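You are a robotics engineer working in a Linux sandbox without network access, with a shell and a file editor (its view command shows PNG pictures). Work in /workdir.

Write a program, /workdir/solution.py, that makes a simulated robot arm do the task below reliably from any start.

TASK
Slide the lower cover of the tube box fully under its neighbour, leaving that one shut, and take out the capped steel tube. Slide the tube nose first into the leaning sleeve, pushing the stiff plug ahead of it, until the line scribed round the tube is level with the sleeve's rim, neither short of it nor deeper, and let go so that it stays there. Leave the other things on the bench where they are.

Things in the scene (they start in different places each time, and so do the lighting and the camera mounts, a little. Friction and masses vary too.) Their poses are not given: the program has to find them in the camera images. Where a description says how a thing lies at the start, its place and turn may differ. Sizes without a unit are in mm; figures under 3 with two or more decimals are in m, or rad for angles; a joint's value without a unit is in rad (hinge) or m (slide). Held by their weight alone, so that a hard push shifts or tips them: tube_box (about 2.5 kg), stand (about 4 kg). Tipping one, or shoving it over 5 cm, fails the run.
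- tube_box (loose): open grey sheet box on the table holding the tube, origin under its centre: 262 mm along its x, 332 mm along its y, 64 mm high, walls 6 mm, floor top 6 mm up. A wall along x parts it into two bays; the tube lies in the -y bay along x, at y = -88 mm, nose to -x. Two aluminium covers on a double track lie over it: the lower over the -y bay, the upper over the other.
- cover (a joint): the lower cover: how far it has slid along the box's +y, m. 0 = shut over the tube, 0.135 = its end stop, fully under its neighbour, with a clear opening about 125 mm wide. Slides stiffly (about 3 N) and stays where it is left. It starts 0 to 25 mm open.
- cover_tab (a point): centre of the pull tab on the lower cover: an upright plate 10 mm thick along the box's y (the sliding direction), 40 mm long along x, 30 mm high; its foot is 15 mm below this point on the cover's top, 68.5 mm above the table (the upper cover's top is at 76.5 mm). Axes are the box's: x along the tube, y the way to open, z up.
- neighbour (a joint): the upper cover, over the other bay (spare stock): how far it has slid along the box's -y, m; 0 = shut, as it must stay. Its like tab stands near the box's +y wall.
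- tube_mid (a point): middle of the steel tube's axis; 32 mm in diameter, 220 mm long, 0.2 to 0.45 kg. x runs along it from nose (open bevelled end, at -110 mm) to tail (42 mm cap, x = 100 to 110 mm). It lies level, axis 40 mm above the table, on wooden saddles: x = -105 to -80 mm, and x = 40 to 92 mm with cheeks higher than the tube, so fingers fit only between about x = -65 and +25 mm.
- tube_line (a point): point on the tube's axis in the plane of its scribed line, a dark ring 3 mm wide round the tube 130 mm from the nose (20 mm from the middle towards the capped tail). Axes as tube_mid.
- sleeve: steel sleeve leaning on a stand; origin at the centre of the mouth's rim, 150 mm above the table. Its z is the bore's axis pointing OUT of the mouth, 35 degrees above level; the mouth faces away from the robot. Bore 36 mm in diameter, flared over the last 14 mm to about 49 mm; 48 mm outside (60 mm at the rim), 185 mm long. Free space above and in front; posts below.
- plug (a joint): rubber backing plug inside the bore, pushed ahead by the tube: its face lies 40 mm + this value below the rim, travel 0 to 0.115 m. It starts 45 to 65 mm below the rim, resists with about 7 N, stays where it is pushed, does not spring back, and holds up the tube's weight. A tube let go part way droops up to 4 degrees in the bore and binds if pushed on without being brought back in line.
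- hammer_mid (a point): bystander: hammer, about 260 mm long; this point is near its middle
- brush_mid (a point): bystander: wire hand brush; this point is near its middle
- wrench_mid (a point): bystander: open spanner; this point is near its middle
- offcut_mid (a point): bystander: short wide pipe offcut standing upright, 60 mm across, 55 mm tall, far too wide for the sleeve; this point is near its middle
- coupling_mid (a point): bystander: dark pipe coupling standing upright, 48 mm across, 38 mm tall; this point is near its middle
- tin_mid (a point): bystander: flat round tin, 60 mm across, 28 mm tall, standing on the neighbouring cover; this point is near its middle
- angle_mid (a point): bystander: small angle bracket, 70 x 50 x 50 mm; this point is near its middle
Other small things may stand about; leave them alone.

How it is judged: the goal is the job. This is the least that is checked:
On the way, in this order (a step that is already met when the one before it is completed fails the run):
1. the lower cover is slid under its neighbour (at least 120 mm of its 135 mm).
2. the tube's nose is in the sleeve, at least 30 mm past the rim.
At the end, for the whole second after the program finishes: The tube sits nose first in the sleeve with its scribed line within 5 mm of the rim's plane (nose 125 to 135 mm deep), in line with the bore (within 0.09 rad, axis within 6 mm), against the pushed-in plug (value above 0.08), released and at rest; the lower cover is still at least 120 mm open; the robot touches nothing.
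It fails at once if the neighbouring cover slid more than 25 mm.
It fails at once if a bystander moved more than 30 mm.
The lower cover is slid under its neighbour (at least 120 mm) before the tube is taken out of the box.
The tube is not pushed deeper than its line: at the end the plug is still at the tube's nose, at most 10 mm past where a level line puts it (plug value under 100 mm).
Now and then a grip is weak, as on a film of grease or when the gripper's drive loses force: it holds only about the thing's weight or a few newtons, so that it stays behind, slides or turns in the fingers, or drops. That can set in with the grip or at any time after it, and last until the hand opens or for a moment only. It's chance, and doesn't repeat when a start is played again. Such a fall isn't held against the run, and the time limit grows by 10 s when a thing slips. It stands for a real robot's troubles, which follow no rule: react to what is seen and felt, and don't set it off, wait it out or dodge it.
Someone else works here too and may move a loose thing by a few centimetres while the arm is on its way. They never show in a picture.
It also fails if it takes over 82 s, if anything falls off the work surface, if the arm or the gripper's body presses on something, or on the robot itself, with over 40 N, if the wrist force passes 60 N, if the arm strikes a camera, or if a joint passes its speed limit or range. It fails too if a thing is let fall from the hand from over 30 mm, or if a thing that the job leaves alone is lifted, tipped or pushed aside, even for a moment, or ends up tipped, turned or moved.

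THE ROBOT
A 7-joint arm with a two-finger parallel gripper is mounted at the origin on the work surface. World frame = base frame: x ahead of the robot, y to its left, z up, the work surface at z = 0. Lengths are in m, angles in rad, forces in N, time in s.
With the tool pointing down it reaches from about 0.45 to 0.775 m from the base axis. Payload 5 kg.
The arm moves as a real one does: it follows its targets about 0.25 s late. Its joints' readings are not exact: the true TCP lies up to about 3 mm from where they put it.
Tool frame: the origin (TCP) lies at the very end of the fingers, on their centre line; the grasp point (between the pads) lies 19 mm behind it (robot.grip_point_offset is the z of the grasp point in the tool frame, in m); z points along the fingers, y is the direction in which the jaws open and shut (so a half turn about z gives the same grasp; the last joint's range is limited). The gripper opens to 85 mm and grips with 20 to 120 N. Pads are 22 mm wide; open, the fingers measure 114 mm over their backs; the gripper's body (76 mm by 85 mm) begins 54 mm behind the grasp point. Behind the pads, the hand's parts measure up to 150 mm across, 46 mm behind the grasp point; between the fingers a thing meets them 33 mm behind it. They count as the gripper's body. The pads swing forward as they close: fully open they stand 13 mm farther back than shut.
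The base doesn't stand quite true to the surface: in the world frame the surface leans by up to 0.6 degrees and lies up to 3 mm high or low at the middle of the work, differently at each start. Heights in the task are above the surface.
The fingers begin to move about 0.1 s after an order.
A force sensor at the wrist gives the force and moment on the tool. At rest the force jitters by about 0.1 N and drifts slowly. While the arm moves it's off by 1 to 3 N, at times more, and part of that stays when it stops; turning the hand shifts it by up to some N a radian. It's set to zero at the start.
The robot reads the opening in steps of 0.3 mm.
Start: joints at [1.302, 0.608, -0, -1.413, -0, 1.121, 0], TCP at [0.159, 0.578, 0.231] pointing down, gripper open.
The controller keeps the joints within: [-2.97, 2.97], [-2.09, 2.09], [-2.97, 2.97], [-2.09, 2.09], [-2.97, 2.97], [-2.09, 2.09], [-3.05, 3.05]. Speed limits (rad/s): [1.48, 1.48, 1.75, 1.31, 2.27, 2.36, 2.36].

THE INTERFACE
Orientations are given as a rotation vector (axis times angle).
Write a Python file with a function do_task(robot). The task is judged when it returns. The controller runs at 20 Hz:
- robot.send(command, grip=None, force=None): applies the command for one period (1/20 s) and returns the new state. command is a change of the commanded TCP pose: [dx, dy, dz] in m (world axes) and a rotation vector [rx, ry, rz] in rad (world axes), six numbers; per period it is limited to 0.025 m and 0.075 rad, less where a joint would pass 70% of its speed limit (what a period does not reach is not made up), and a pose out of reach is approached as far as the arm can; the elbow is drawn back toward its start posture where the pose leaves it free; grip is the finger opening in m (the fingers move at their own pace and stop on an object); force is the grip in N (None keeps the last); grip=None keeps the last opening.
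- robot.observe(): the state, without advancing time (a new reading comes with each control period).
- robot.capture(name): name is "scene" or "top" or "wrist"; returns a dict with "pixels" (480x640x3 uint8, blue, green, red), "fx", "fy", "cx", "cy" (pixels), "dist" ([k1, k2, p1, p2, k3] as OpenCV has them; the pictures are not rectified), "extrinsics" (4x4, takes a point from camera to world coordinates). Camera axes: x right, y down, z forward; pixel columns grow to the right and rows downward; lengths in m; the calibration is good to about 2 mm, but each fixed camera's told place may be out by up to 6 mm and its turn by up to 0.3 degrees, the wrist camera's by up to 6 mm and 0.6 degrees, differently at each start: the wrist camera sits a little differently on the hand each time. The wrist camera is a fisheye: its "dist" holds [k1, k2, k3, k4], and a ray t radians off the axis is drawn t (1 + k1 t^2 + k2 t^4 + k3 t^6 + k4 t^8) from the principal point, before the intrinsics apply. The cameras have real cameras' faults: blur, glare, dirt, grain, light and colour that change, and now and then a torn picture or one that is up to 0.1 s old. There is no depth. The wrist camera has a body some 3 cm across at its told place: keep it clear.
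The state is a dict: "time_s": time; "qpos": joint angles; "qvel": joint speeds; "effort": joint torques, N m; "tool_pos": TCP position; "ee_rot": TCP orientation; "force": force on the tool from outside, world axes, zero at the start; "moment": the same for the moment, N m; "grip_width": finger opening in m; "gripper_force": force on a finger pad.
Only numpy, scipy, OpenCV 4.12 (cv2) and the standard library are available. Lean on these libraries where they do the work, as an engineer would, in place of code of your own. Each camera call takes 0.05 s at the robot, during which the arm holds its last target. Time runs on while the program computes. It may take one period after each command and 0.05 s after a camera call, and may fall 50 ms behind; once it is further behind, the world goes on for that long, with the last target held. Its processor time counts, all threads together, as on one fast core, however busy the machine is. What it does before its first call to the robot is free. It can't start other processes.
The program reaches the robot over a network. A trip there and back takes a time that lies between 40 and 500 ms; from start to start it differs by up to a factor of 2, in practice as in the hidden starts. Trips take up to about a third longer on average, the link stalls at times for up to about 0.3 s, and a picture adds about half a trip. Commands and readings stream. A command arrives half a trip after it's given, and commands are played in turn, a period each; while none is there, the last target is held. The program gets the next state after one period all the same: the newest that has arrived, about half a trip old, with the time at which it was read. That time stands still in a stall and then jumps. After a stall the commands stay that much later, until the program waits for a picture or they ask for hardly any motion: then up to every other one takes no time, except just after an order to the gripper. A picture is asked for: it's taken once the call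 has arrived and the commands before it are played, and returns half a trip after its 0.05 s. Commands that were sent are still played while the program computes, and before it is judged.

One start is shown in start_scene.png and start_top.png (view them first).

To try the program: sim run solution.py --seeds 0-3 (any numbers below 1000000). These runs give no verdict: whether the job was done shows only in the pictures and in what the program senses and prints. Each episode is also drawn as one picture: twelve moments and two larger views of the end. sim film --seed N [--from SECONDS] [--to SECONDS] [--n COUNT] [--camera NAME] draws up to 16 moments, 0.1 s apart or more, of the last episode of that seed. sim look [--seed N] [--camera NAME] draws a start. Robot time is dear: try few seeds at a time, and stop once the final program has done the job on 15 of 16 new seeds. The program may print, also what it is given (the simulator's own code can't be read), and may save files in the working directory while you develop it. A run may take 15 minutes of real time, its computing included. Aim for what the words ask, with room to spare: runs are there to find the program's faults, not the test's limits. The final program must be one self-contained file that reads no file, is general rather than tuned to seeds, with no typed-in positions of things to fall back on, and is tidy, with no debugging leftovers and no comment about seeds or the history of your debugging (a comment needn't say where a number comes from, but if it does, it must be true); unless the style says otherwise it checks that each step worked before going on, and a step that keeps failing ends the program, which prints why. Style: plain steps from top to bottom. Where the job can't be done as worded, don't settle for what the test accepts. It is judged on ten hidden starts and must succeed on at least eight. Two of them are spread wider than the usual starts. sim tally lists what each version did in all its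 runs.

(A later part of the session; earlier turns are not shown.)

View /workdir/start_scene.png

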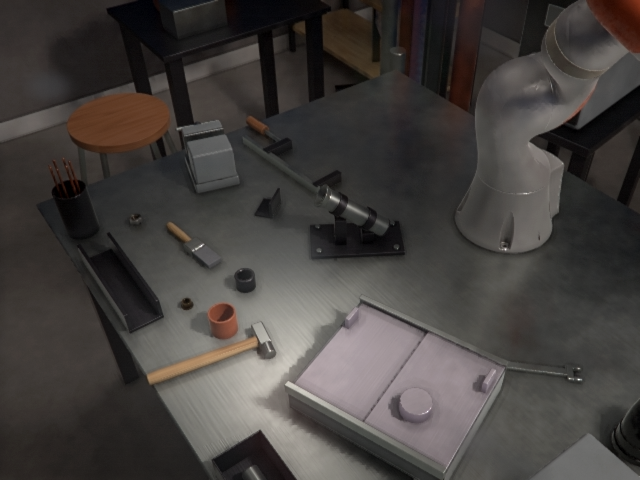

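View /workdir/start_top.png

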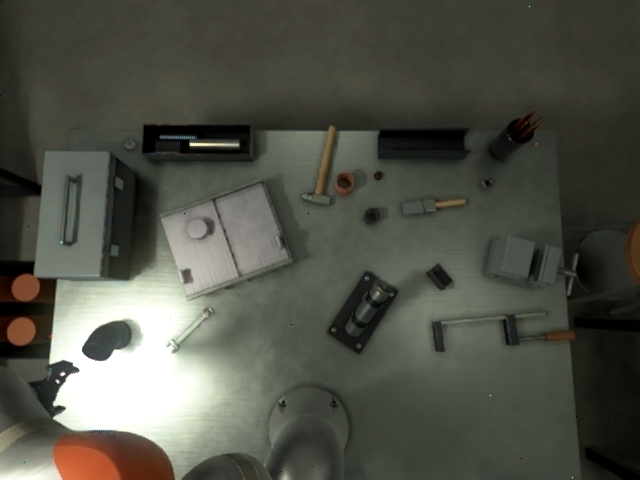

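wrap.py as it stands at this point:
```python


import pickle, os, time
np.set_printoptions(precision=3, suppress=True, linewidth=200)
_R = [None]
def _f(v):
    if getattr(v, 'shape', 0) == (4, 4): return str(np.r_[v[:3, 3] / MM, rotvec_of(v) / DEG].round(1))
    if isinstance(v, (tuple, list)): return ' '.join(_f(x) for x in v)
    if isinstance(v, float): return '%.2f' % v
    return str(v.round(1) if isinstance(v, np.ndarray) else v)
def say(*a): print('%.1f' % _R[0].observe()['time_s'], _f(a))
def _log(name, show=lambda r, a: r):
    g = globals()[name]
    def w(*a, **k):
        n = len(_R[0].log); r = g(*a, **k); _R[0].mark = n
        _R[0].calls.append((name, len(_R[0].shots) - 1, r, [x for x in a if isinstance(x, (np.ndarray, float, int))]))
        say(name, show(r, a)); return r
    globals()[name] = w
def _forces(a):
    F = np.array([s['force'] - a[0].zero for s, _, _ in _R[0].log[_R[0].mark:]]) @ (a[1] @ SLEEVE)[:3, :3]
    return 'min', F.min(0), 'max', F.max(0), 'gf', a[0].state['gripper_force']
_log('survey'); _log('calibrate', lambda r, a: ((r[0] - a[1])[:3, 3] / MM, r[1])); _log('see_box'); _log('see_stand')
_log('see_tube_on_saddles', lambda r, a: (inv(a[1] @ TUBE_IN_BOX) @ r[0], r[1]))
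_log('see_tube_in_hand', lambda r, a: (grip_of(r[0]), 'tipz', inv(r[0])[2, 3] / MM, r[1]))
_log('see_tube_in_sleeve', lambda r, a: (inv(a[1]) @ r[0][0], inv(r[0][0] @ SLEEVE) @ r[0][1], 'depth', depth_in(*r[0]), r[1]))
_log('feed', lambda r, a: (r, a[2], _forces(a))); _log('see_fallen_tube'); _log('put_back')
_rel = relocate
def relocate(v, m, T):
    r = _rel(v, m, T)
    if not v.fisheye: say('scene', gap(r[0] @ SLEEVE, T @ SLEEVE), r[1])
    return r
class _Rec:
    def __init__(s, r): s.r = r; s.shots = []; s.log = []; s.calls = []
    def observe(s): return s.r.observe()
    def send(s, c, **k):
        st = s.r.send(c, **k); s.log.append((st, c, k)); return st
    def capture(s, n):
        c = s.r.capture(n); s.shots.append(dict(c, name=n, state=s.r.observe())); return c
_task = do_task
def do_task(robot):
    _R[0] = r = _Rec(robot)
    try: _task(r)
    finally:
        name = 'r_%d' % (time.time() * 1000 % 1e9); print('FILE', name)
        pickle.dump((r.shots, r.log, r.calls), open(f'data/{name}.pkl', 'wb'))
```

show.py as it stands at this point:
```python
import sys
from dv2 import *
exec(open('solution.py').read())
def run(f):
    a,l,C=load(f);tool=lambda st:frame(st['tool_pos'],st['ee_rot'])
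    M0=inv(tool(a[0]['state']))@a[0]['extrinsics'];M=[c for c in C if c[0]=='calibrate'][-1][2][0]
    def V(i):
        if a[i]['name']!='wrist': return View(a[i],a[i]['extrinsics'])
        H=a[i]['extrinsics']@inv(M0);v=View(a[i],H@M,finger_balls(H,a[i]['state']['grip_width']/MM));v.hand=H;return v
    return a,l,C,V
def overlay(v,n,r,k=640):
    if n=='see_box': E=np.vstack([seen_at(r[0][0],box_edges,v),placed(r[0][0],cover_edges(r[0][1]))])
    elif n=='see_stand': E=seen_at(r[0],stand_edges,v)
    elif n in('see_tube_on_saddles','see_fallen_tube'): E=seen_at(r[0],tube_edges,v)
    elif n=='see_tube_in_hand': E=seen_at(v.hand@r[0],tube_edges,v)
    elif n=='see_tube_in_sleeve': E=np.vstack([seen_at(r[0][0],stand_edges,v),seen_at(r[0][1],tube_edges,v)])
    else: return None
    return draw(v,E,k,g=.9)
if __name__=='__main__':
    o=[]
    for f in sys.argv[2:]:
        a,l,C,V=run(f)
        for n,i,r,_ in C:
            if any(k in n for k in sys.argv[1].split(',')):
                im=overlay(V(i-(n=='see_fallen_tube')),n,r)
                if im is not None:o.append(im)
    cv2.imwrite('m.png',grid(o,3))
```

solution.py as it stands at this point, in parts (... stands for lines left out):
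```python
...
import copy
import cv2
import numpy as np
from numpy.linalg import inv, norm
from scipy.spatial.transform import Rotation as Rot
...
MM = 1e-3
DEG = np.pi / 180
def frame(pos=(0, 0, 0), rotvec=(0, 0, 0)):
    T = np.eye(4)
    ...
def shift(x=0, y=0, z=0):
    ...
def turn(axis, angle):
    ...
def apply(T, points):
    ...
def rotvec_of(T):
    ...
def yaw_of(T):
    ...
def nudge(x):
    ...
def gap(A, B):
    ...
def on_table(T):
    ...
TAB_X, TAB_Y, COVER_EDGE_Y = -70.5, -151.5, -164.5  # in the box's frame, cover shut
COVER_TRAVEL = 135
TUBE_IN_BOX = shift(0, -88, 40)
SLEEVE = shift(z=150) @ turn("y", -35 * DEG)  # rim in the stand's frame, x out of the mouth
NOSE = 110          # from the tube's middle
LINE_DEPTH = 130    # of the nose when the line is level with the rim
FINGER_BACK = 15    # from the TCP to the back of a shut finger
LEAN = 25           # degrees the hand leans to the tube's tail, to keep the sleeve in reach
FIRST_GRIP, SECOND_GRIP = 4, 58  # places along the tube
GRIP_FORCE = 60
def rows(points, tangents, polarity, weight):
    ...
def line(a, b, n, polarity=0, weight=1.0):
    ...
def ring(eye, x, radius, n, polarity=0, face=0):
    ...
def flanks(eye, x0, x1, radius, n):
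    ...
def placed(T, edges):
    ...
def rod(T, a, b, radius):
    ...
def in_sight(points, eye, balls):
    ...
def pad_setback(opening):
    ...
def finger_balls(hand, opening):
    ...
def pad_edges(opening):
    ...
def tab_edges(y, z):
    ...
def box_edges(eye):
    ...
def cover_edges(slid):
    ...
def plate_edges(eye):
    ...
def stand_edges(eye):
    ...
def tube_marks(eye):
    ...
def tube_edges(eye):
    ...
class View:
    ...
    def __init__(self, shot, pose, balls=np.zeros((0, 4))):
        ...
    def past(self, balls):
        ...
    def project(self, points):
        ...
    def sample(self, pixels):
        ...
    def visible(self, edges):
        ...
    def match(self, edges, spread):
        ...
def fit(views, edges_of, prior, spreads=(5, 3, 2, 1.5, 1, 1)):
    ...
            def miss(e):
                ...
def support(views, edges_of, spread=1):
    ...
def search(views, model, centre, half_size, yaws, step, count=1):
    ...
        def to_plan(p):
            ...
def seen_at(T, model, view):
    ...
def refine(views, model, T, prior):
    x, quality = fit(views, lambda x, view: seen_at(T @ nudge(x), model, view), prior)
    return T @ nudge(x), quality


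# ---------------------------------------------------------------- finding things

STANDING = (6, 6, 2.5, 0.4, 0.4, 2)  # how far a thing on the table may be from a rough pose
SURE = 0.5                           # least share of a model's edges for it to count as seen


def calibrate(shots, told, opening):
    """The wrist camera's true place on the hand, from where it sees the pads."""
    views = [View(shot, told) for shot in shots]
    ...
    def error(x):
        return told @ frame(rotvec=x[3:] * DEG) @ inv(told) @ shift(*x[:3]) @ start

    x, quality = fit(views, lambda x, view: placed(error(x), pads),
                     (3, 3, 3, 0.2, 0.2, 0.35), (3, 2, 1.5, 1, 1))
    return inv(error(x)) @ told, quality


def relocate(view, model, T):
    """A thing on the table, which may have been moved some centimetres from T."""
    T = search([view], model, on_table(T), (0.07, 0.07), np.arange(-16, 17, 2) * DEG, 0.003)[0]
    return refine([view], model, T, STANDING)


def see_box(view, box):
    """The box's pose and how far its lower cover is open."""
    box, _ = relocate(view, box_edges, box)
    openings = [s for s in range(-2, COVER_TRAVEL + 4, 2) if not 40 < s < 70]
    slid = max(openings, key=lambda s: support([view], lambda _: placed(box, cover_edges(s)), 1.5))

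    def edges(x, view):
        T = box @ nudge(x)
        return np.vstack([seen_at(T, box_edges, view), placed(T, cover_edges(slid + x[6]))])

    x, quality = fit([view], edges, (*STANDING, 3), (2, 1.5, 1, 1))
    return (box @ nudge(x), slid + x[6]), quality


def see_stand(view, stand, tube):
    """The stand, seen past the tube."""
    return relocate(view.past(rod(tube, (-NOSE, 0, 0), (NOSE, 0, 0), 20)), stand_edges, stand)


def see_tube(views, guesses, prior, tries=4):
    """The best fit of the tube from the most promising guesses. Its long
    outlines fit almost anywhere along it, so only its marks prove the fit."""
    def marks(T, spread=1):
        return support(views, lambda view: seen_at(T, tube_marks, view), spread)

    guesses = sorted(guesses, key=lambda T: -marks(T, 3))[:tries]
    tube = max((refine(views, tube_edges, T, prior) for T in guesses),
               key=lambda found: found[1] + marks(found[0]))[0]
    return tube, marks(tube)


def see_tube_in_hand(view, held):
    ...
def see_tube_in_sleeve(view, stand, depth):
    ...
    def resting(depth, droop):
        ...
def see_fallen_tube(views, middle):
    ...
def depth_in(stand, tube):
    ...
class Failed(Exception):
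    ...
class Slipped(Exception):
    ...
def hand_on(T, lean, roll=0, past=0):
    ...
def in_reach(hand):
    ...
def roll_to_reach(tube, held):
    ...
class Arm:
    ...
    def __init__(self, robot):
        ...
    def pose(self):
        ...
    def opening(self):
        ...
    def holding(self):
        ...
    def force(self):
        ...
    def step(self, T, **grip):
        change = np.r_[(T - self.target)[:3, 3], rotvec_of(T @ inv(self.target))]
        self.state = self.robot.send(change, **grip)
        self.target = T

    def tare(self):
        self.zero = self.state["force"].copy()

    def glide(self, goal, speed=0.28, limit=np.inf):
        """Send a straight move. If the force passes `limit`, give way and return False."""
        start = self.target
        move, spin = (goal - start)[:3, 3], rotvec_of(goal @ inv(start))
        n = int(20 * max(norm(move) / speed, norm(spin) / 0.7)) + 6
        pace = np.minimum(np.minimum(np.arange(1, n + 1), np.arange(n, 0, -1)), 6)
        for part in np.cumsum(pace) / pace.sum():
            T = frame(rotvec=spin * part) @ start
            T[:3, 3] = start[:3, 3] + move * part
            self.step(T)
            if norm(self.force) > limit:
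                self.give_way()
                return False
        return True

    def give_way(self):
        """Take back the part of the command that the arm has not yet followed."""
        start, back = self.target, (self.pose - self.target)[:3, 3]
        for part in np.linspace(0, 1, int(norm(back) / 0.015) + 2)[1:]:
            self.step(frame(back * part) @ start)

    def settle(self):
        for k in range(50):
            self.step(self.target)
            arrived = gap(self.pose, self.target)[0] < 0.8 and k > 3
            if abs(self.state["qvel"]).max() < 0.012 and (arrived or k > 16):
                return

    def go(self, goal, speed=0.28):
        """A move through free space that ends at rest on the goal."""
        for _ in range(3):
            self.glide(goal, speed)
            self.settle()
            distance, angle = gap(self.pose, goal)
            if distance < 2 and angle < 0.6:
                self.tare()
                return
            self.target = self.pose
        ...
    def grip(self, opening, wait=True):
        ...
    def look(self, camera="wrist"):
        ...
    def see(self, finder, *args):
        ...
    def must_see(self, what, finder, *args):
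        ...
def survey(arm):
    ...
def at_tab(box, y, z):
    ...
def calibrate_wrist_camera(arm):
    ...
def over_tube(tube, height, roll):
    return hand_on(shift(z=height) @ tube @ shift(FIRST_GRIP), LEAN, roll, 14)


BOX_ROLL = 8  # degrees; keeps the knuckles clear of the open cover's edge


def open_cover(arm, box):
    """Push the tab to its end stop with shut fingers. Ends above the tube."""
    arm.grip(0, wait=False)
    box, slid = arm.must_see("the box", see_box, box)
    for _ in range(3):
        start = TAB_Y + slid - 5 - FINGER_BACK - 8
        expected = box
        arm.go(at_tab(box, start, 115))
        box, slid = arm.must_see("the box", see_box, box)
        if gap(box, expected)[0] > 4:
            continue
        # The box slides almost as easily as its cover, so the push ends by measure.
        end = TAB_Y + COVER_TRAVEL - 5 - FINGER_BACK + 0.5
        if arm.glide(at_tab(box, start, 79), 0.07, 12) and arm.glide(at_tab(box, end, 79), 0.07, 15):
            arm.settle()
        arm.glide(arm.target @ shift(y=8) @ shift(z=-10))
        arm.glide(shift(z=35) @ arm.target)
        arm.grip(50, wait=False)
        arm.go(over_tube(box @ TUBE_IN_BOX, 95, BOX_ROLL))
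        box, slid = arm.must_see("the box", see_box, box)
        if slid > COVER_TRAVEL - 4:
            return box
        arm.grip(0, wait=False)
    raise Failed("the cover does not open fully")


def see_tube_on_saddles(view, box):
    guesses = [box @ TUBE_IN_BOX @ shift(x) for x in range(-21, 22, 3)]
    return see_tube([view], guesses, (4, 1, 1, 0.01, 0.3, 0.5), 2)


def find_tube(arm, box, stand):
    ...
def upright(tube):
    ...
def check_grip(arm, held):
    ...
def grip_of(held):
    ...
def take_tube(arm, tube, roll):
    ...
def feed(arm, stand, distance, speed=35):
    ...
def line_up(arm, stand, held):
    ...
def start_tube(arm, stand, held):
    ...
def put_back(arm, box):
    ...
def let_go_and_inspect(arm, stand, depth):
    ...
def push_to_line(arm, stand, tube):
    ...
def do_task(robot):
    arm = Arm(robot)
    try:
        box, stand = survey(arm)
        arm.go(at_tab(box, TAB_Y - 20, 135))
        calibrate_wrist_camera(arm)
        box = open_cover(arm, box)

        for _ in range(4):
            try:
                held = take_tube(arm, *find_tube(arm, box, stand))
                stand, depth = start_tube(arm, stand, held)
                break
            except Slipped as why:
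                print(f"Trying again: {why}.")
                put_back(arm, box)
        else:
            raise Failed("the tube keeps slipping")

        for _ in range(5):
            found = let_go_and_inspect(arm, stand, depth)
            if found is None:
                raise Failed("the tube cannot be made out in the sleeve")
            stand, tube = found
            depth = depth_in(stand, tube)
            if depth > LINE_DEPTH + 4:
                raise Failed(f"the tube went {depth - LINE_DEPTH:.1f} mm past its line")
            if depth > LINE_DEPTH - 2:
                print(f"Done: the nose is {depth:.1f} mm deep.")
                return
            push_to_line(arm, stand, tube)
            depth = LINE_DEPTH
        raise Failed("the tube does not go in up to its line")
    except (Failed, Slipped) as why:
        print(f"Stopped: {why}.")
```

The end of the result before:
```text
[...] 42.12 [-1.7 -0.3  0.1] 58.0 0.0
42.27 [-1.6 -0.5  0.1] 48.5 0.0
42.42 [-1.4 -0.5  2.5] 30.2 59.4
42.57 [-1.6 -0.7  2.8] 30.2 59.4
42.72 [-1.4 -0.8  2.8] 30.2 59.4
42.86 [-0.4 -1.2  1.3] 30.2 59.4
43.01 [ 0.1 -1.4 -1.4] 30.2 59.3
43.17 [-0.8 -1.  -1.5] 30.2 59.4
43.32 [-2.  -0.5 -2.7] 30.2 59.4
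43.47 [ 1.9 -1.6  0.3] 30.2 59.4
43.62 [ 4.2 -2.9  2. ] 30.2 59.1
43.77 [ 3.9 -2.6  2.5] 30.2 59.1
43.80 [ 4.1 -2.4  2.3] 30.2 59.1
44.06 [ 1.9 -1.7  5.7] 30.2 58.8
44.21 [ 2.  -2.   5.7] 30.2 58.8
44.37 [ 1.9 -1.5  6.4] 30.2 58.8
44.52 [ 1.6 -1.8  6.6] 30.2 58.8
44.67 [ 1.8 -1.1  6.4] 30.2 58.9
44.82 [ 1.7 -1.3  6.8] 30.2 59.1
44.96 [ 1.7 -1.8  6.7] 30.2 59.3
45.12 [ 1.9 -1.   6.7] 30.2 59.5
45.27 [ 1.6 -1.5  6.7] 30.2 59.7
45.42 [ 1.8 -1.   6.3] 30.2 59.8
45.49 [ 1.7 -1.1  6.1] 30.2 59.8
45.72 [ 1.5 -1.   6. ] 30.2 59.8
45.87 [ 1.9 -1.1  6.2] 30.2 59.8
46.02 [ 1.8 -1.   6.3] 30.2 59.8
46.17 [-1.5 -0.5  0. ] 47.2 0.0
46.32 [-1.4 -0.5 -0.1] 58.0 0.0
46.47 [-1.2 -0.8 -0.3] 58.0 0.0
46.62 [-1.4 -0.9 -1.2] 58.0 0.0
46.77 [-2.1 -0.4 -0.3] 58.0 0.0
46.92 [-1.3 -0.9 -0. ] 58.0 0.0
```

```bash
cd /workdir; python3 - <<'E'
s=open('solution.py').read()
def rep(a,b):
    global s
    assert s.count(a)==1,(a,s.count(a)); s=s.replace(a,b)
def between(a,b,new):
    global s
    i=s.index(a);j=s.index(b,i); s=s[:i]+new+s[j:]
between('def relocate(','def see_stand(','''def relocate(view, model, T):
    """A thing on the table, which may have been moved some centimetres from T."""
    guesses = search([view], model, on_table(T), (0.07, 0.07), np.arange(-16, 17, 2) * DEG, 0.003, 3)
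    guesses = [T @ shift(z=z) for T in guesses for z in (-4, 0, 4)]
    guesses.sort(key=lambda T: -support([view], lambda _: seen_at(T, model, view), 2))
    return max((refine([view], model, T, STANDING) for T in guesses[:4]), key=lambda found: found[1])


def see_box(view, box):
    return relocate(view, box_edges, box)


def see_box_unmoved(view, box):
    """Whether the box is still where it was."""
    now, quality = refine([view], box_edges, box, (2, 2, 1, 0.1, 0.1, 0.4))
    return gap(now, box)[0] < 5, quality


def see_open_box(view, box):
    """The box's pose and how far its lower cover has slid."""
    box, _ = see_box(view, box)
    slid = max(range(20, COVER_TRAVEL + 6, 2),
               key=lambda s: support([view], lambda _: placed(box, cover_edges(s)), 1.5))

    def edges(x, view):
        T = box @ nudge(x)
        return np.vstack([seen_at(T, box_edges, view), placed(T, cover_edges(slid + x[6]))])

    x, quality = fit([view], edges, (*STANDING, 3), (2, 1.5, 1, 1))
    return (box @ nudge(x), slid + x[6]), quality


''')
rep("(6, 6, 2.5, 0.4, 0.4, 2)","(6, 6, 2.5, 0.3, 0.3, 2)")
between('    def settle(','    def go(','''    def settle(self):
        """Wait until the hand has arrived, or has come to rest against something."""
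        readings = {}
        for k in range(50):
            self.step(self.target)
            readings[self.state["time_s"]] = self.pose
            distance, angle = gap(self.pose, self.target)
            resting = k > 12 and len(readings) > 4 and gap(self.pose, list(readings.values())[-5])[0] < 0.2
            if resting or (distance < 0.7 and angle < 0.15):
                return

''')
between('def open_cover(','def see_tube_on_saddles','''def over_box(box):
    return hand_on(box @ shift(-45, -100, 200), 15)


def open_cover(arm, box):
    """Push the tab to its end stop with shut fingers. Starts above the box, ends above the tube."""
    # The box slides almost as easily as its cover, so the push ends by measure, not by force.
    touch = TAB_Y - 5 - FINGER_BACK
    start, end = touch - 8, touch + COVER_TRAVEL + 0.5
    for attempt in range(3):
        if attempt:
            arm.go(over_box(box))
        box = arm.must_see("the box", see_box, box)
        arm.grip(0, wait=False)
        arm.go(at_tab(box, start, 118))
        if not arm.see(see_box_unmoved, box):
            continue
        if arm.glide(at_tab(box, start, 79), 0.07, 12) and arm.glide(at_tab(box, end, 79), 0.07, 15):
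            arm.settle()
        arm.glide(arm.target @ shift(y=8) @ shift(z=-10))
        arm.glide(shift(z=35) @ arm.target)
        arm.grip(50, wait=False)
        arm.go(over_tube(box @ TUBE_IN_BOX, 110, BOX_ROLL))
        box, slid = arm.must_see("the box", see_open_box, box)
        if slid > COVER_TRAVEL - 4:
            return box
    raise Failed("the cover does not open fully")


''')
rep("arm.go(at_tab(box, TAB_Y - 20, 135))","arm.go(over_box(box))")
s=s.replace("speed=0.28","speed=0.32")
open('solution.py','w').write(s)
w=open('wrap.py').read().replace("_log('see_box');","_log('see_box'); _log('see_box_unmoved'); _log('see_open_box');");open('wrap.py','w').write(w)
w=open('show.py').read().replace("    if n=='see_box': E","    if n=='see_box': E=seen_at(r[0],box_edges,v)\n    elif n=='see_open_box': E");open('show.py','w').write(w)
E
cat > t9.py <<'E'
from show import *
f=lambda v:np.r_[v[:3,3]/MM,rotvec_of(v)/DEG].round(1)
for r in ('r_218260893','r_218388695','r_218308879'):
    a,l,C,V=run(r)
    for n,i,res,_ in C:
        if n=='see_box':
            v=V(i);B,q=see_box(v,C[0][2][0]);print(r,i,f(B),round(q,2),[(d,(lambda u:(bool(u[0]),round(float(u[1]),2)))(see_box_unmoved(v,B@shift(*d)))) for d in((0,0),(20,0),(-20,0),(0,20),(0,-20),(11,0))])
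E
python3 t9.py
```

```text
r_218260893 4 [471.5 221.9   3.3   0.6   0.1  11.7] 0.78 [((0, 0), (True, 0.78)), ((20, 0), (True, 0.57)), ((-20, 0), (True, 0.54)), ((0, 20), (True, 0.46)), ((0, -20), (True, 0.31)), ((11, 0), (True, 0.67))]
r_218260893 5 [471.2 222.    3.3   0.6   0.1  11.6] 0.81 [((0, 0), (True, 0.81)), ((20, 0), (True, 0.61)), ((-20, 0), (True, 0.57)), ((0, 20), (True, 0.48)), ((0, -20), (True, 0.34)), ((11, 0), (True, 0.68))]
r_218260893 6 [464.2 226.4  -1.9   0.5   0.2  11.7] 0.68 [((0, 0), (True, 0.69)), ((20, 0), (True, 0.53)), ((-20, 0), (True, 0.47)), ((0, 20), (True, 0.49)), ((0, -20), (True, 0.32)), ((11, 0), (True, 0.66))]
r_218260893 7 [471.6 222.    3.3   0.5   0.1  11.7] 0.79 [((0, 0), (True, 0.8)), ((20, 0), (True, 0.59)), ((-20, 0), (True, 0.56)), ((0, 20), (True, 0.5)), ((0, -20), (True, 0.34)), ((11, 0), (True, 0.68))]
r_218388695 4 [543.2 277.3  -0.8   0.3  -0.2  15.4] 0.76 [((0, 0), (True, 0.76)), ((20, 0), (True, 0.54)), ((-20, 0), (True, 0.53)), ((0, 20), (False, 0.45)), ((0, -20), (True, 0.31)), ((11, 0), (True, 0.7))]
r_218388695 5 [543.4 277.4  -0.7   0.3  -0.3  15.4] 0.77 [((0, 0), (True, 0.78)), ((20, 0), (True, 0.55)), ((-20, 0), (True, 0.55)), ((0, 20), (False, 0.45)), ((0, -20), (True, 0.31)), ((11, 0), (True, 0.72))]
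r_218388695 6 [543.8 276.4  -2.1   0.5  -0.2  15.2] 0.69 [((0, 0), (True, 0.7)), ((20, 0), (True, 0.46)), ((-20, 0), (True, 0.41)), ((0, 20), (True, 0.33)), ((0, -20), (True, 0.36)), ((11, 0), (True, 0.57))]
r_218308879 4 [533.1 207.   -2.6   0.5  -0.2 -13.8] 0.76 [((0, 0), (True, 0.77)), ((20, 0), (True, 0.6)), ((-20, 0), (True, 0.55)), ((0, 20), (True, 0.35)), ((0, -20), (True, 0.29)), ((11, 0), (True, 0.7))]
r_218308879 5 [532.3 206.9  -2.    0.5   0.  -13.7] 0.78 [((0, 0), (True, 0.75)), ((20, 0), (True, 0.58)), ((-20, 0), (True, 0.56)), ((0, 20), (True, 0.39)), ((0, -20), (True, 0.37)), ((11, 0), (True, 0.73))]
r_218308879 6 [532.2 206.2  -5.2   0.2  -0.3 -14.2] 0.71 [((0, 0), (True, 0.71)), ((20, 0), (True, 0.43)), ((-20, 0), (True, 0.43)), ((0, 20), (True, 0.38)), ((0, -20), (True, 0.36)), ((11, 0), (True, 0.56))]
```

```bash
cd /workdir; cat > ed.py <<'E'
s=open('solution.py').read()
def rep(a,b):
    global s
    assert s.count(a)==1,(a,s.count(a)); s=s.replace(a,b)
def between(a,b,new):
    global s
    i=s.index(a);j=s.index(b,i); s=s[:i]+new+s[j:]
def save(): open('solution.py','w').write(s)
E
python3 - <<'E'
exec(open('ed.py').read())
between('def relocate(','def see_open_box(','''def relocate(view, model, last):
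    """A thing on the table, which may have been moved some centimetres from `last`."""
    guesses = search([view], model, on_table(last), (0.07, 0.07), np.arange(-16, 17, 2) * DEG, 0.003, 3)
    guesses = [T @ shift(z=z) for T in guesses for z in (-4, 0, 4)]
    guesses.sort(key=lambda T: -support([view], lambda _: seen_at(T, model, view), 2))
    return max((refine([view], model, T, STANDING) for T in guesses[:3] + [last]), key=lambda found: found[1])


def see_box(view, box):
    return relocate(view, box_edges, box)


def box_has_moved(view, box):
    """Whether some other place fits the picture clearly better than `box` does."""
    there, quality = see_box(view, box)
    return gap(there, box)[0] > 8 and quality > refine([view], box_edges, box, np.divide(STANDING, 4))[1] + 0.04


''')
rep("if not arm.see(see_box_unmoved, box):","if box_has_moved(arm.look(), box):")
rep("(4, 1, 1, 0.01, 0.3, 0.5), 2)","(4, 2, 1.5, 0.01, 0.3, 0.5), 3)")
save()
w=open('wrap.py').read().replace("see_box_unmoved","box_has_moved");open('wrap.py','w').write(w)
E
cat solution.py wrap.py > dev.py; sim run dev.py --seeds 0,4,5,6
```

```text
seed 0: ran (46.18 s, 3.98 s of it while the program computed)
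  peaks (forces smoothed over 0.04 s; joint_speed as a share of its limit): {'wrist_N': 10.68, 'joint_speed': 0.57}
  printed:
    1.5 survey [478. 222.   0.   0.   0.  12.] [ 466. -186.    0.    0.    0.  -35.]
    4.5 calibrate [ 3.7 -2.5  2.7] 0.76
    4.9 see_box [472.6 221.7   2.8   0.4   0.1  11.7] 0.77
    6.7 see_box [471.1 222.1   3.3   0.7   0.1  11.6] 0.80
    6.7 box_has_moved False
    14.0 see_box [472.2 222.4   3.    0.6   0.1  11.5] 0.70
    14.0 see_open_box [472.1 222.5   3.2   0.7   0.2  11.4] 134.43 0.73
    14.3 see_tube_on_saddles [ 3.  -0.2 -0.1  0.  -0.3  0.1] 0.85
    19.4 see_tube_in_hand 4.33 24.92 tipz -12.67 0.75
    22.5 see_tube_in_hand 4.38 24.64 tipz -12.79 0.76
    22.9 see_stand [ 465.  -187.7   -0.5    0.3    0.1  -34.3] 0.84
    23.4 scene 2.33 0.22 0.70
    26.2 scene 0.40 0.25 0.79
    26.5 see_tube_in_hand 4.58 24.36 tipz -13.11 0.76
    29.5 feed True 52 min [-0.5 -0.7 -0.5] max [0.5 0.4 1.2] gf 59.54
    30.0 see_tube_in_hand 4.64 24.01 tipz -13.22 0.70
    32.5 feed True 47.48 min [-0.1 -1.   0.6] max [12.5  0.2  3.7] gf 60.04
    35.6 see_tube_in_sleeve [-1.   0.5  0.8  0.2  0.1  0. ] [24.2  0.4 -5.2 -0.   4.6 -0.1] depth 85.90 0.80
    41.7 feed True 44.10 min [-2.3 -0.1 -2.3] max [10.4  1.   0.3] gf 59.71
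    44.8 see_tube_in_sleeve [0.  0.1 0.1 0.  0.1 0. ] [-20.6   0.5  -2.3  -0.    3.5  -0.2] depth 130.64 0.83
    Done: the nose is 130.6 mm deep.
    FILE r_218554517
seed 4: ran (54.76 s, 4.82 s of it while the program computed)
  peaks (forces smoothed over 0.04 s; joint_speed as a share of its limit): {'wrist_N': 11.06, 'joint_speed': 0.59}
  printed:
    1.7 survey [472. 150.   0.   0.   0.  15.] [ 574. -216.    0.    0.    0.  -30.]
    5.1 calibrate [-0.7 -0.6 -3.7] 0.77
    5.4 see_box [475.4 146.2   1.9   0.2   0.2  15. ] 0.71
    7.2 see_box [468.5 145.3  -2.6  -0.    0.2  15.1] 0.68
    7.2 box_has_moved False
    14.3 see_box [476.1 146.1   0.5   0.7   0.3  15.1] 0.71
    14.3 see_open_box [476.  146.2   0.7   0.9   0.4  15.1] 135.83 0.75
    14.6 see_tube_on_saddles [ 0.6  1.2  1.7  0.  -0.2  0.1] 0.84
    19.8 see_tube_in_hand 4.52 24.45 tipz -13.17 0.79
    22.6 see_tube_in_hand 4.48 24.49 tipz -13.03 0.81
    23.3 see_stand [ 584.5 -217.3    0.6   -0.     0.2  -29.6] 0.84
    23.8 scene 8.13 0.11 0.72
    26.2 scene 0.82 0.22 0.80
    26.5 see_tube_in_hand 4.68 24.24 tipz -13.22 0.74
    29.2 feed True 52 min [-0.6 -1.  -0.7] max [0.7 0.4 1.5] gf 59.54
    29.5 see_tube_in_hand 4.66 23.92 tipz -13.27 0.79
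    31.8 feed True 47.65 min [-0.2 -1.5  0.8] max [12.5 -0.2  2.7] gf 60.09
    34.9 see_tube_in_sleeve [-1.8 -0.9  0.1 -0.3  0.2  0.3] [24.8  0.2 -5.1 -0.   4.7 -0.2] depth 85.28 0.87
    40.9 feed True 44.72 min [-2.3 -0.9 -2.2] max [4.9 0.2 3.2] gf 60.03
    44.3 see_tube_in_sleeve [-0.1 -0.1 -0.1 -0.1  0.1 -0. ] [24.8  0.2 -4.9 -0.   4.6 -0.1] depth 85.23 0.87
    50.4 feed True 44.77 min [-2.  -0.3 -2.8] max [11.1  1.   0.4] gf 59.79
    53.4 see_tube_in_sleeve [ 0.  -0.   0.1 -0.   0.  -0. ] [-20.1   0.3  -2.2  -0.    3.1  -0.1] depth 130.17 0.86
    Done: the nose is 130.2 mm deep.
    FILE r_218621008
seed 5: ran (45.23 s, 3.84 s of it while the program computed)
  peaks (forces smoothed over 0.04 s; joint_speed as a share of its limit): {'wrist_N': 10.04, 'joint_speed': 0.4}
  printed:
    1.5 survey [478. 324.   0.   0.   0.  -9.] [ 580. -216.    0.    0.    0.  -15.]
    5.0 calibrate [-3.5 -2.1 -1.7] 0.74
    5.5 see_box [471.2 326.4   0.6   0.4  -0.1  -9.6] 0.85
    7.3 see_box [469.4 327.    0.8   0.6  -0.   -9.6] 0.88
    7.3 box_has_moved False
    13.5 see_box [470.4 326.9   0.6   0.4  -0.   -9.8] 0.86
    13.6 see_open_box [470.4 326.9   0.6   0.5  -0.   -9.8] 134.62 0.87
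    13.9 see_tube_on_saddles [-3.2 -0.5 -0.6  0.  -0.2  0.1] 0.79
    19.2 see_tube_in_hand 4.83 24.79 tipz -13.06 0.73
    22.1 see_tube_in_hand 4.86 24.66 tipz -13.04 0.73
    22.6 see_stand [ 577.4 -216.5   -3.6    0.2    0.   -13.1] 0.86
    23.2 scene 6.27 0.15 0.74
    25.6 scene 0.84 0.29 0.84
    25.8 see_tube_in_hand 4.93 24.81 tipz -13.00 0.70
    28.7 feed True 52 min [-1.  -0.4 -0.4] max [0.4 0.3 1. ] gf 59.44
    29.0 see_tube_in_hand 5.09 24.61 tipz -12.91 0.75
    31.2 feed True 47.82 min [-0.6 -0.4 -0. ] max [7.3 1.5 0.7] gf 59.70
    34.5 see_tube_in_sleeve [-1.3 -0.7 -0.7  0.  -0.  -0.2] [24.5  0.5 -5.2  0.   4.7  0.1] depth 85.61 0.83
    40.8 feed True 44.39 min [-1.9 -0.1 -1.6] max [9.9 1.  1.1] gf 59.74
    43.9 see_tube_in_sleeve [-0.2  0.3 -0.2  0.2  0.   0.1] [-19.6   0.1  -2.2  -0.    3.3  -0. ] depth 129.63 0.83
    Done: the nose is 129.6 mm deep.
    FILE r_218555109
seed 6: ran (45.67 s, 3.93 s of it while the program computed)
  peaks (forces smoothed over 0.04 s; joint_speed as a share of its limit): {'wrist_N': 11.0, 'joint_speed': 0.56}
  printed:
    1.4 survey [520. 156.   0.   0.   0.   0.] [ 478. -258.    0.    0.    0.  -40.]
    4.6 calibrate [ 0.4 -2.4  5.1] 0.77
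    4.9 see_box [509.7 153.    1.9   0.1   0.3   0.5] 0.80
    6.7 see_box [512.7 153.8  -3.   -0.    0.2   0.4] 0.63
    6.7 box_has_moved False
    14.0 see_box [509.4 153.5   1.6   0.3   0.4   0.6] 0.76
    14.1 see_open_box [509.3 153.5   1.7   0.3   0.5   0.6] 134.60 0.79
    14.3 see_tube_on_saddles [ 2.3  0.1 -0.4  0.  -0.3  0. ] 0.79
    19.6 see_tube_in_hand 4.37 24.61 tipz -13.04 0.67
    22.7 see_tube_in_hand 4.43 24.54 tipz -12.99 0.73
    23.2 see_stand [ 477.6 -255.9    0.2    0.1    0.3  -38.1] 0.81
    23.9 scene 7.00 0.19 0.69
    26.2 scene 0.85 0.07 0.79
    26.4 see_tube_in_hand 4.56 24.54 tipz -12.92 0.65
    29.2 feed True 52 min [-0.7 -0.7 -0.8] max [0.6 0.2 0.2] gf 59.55
    29.4 see_tube_in_hand 4.57 24.42 tipz -13.05 0.62
    31.7 feed True 47.60 min [-0.1 -0.9 -0.4] max [11.3  0.   1.6] gf 59.98
    35.0 see_tube_in_sleeve [-1.5 -0.4  0.3 -0.2  0.1  0.2] [24.5 -0.1 -5.3 -0.   4.5 -0.1] depth 85.58 0.81
    41.0 feed True 44.42 min [-1.5 -0.4 -1.8] max [11.6  0.9  1.7] gf 62.39
    44.3 see_tube_in_sleeve [-0.  -0.  -0.  -0.   0.1 -0. ] [-20.    0.2  -2.3  -0.    3.   -0.2] depth 130.04 0.79
    Done: the nose is 130.0 mm deep.
    FILE r_218558690
seed 0 drawn, picture: /workdir/pics/film_13_0.png
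seed 4 drawn, picture: /workdir/pics/film_13_4.png
seed 5 drawn, picture: /workdir/pics/film_13_5.png
seed 6 drawn, picture: /workdir/pics/film_13_6.png
4 run
```

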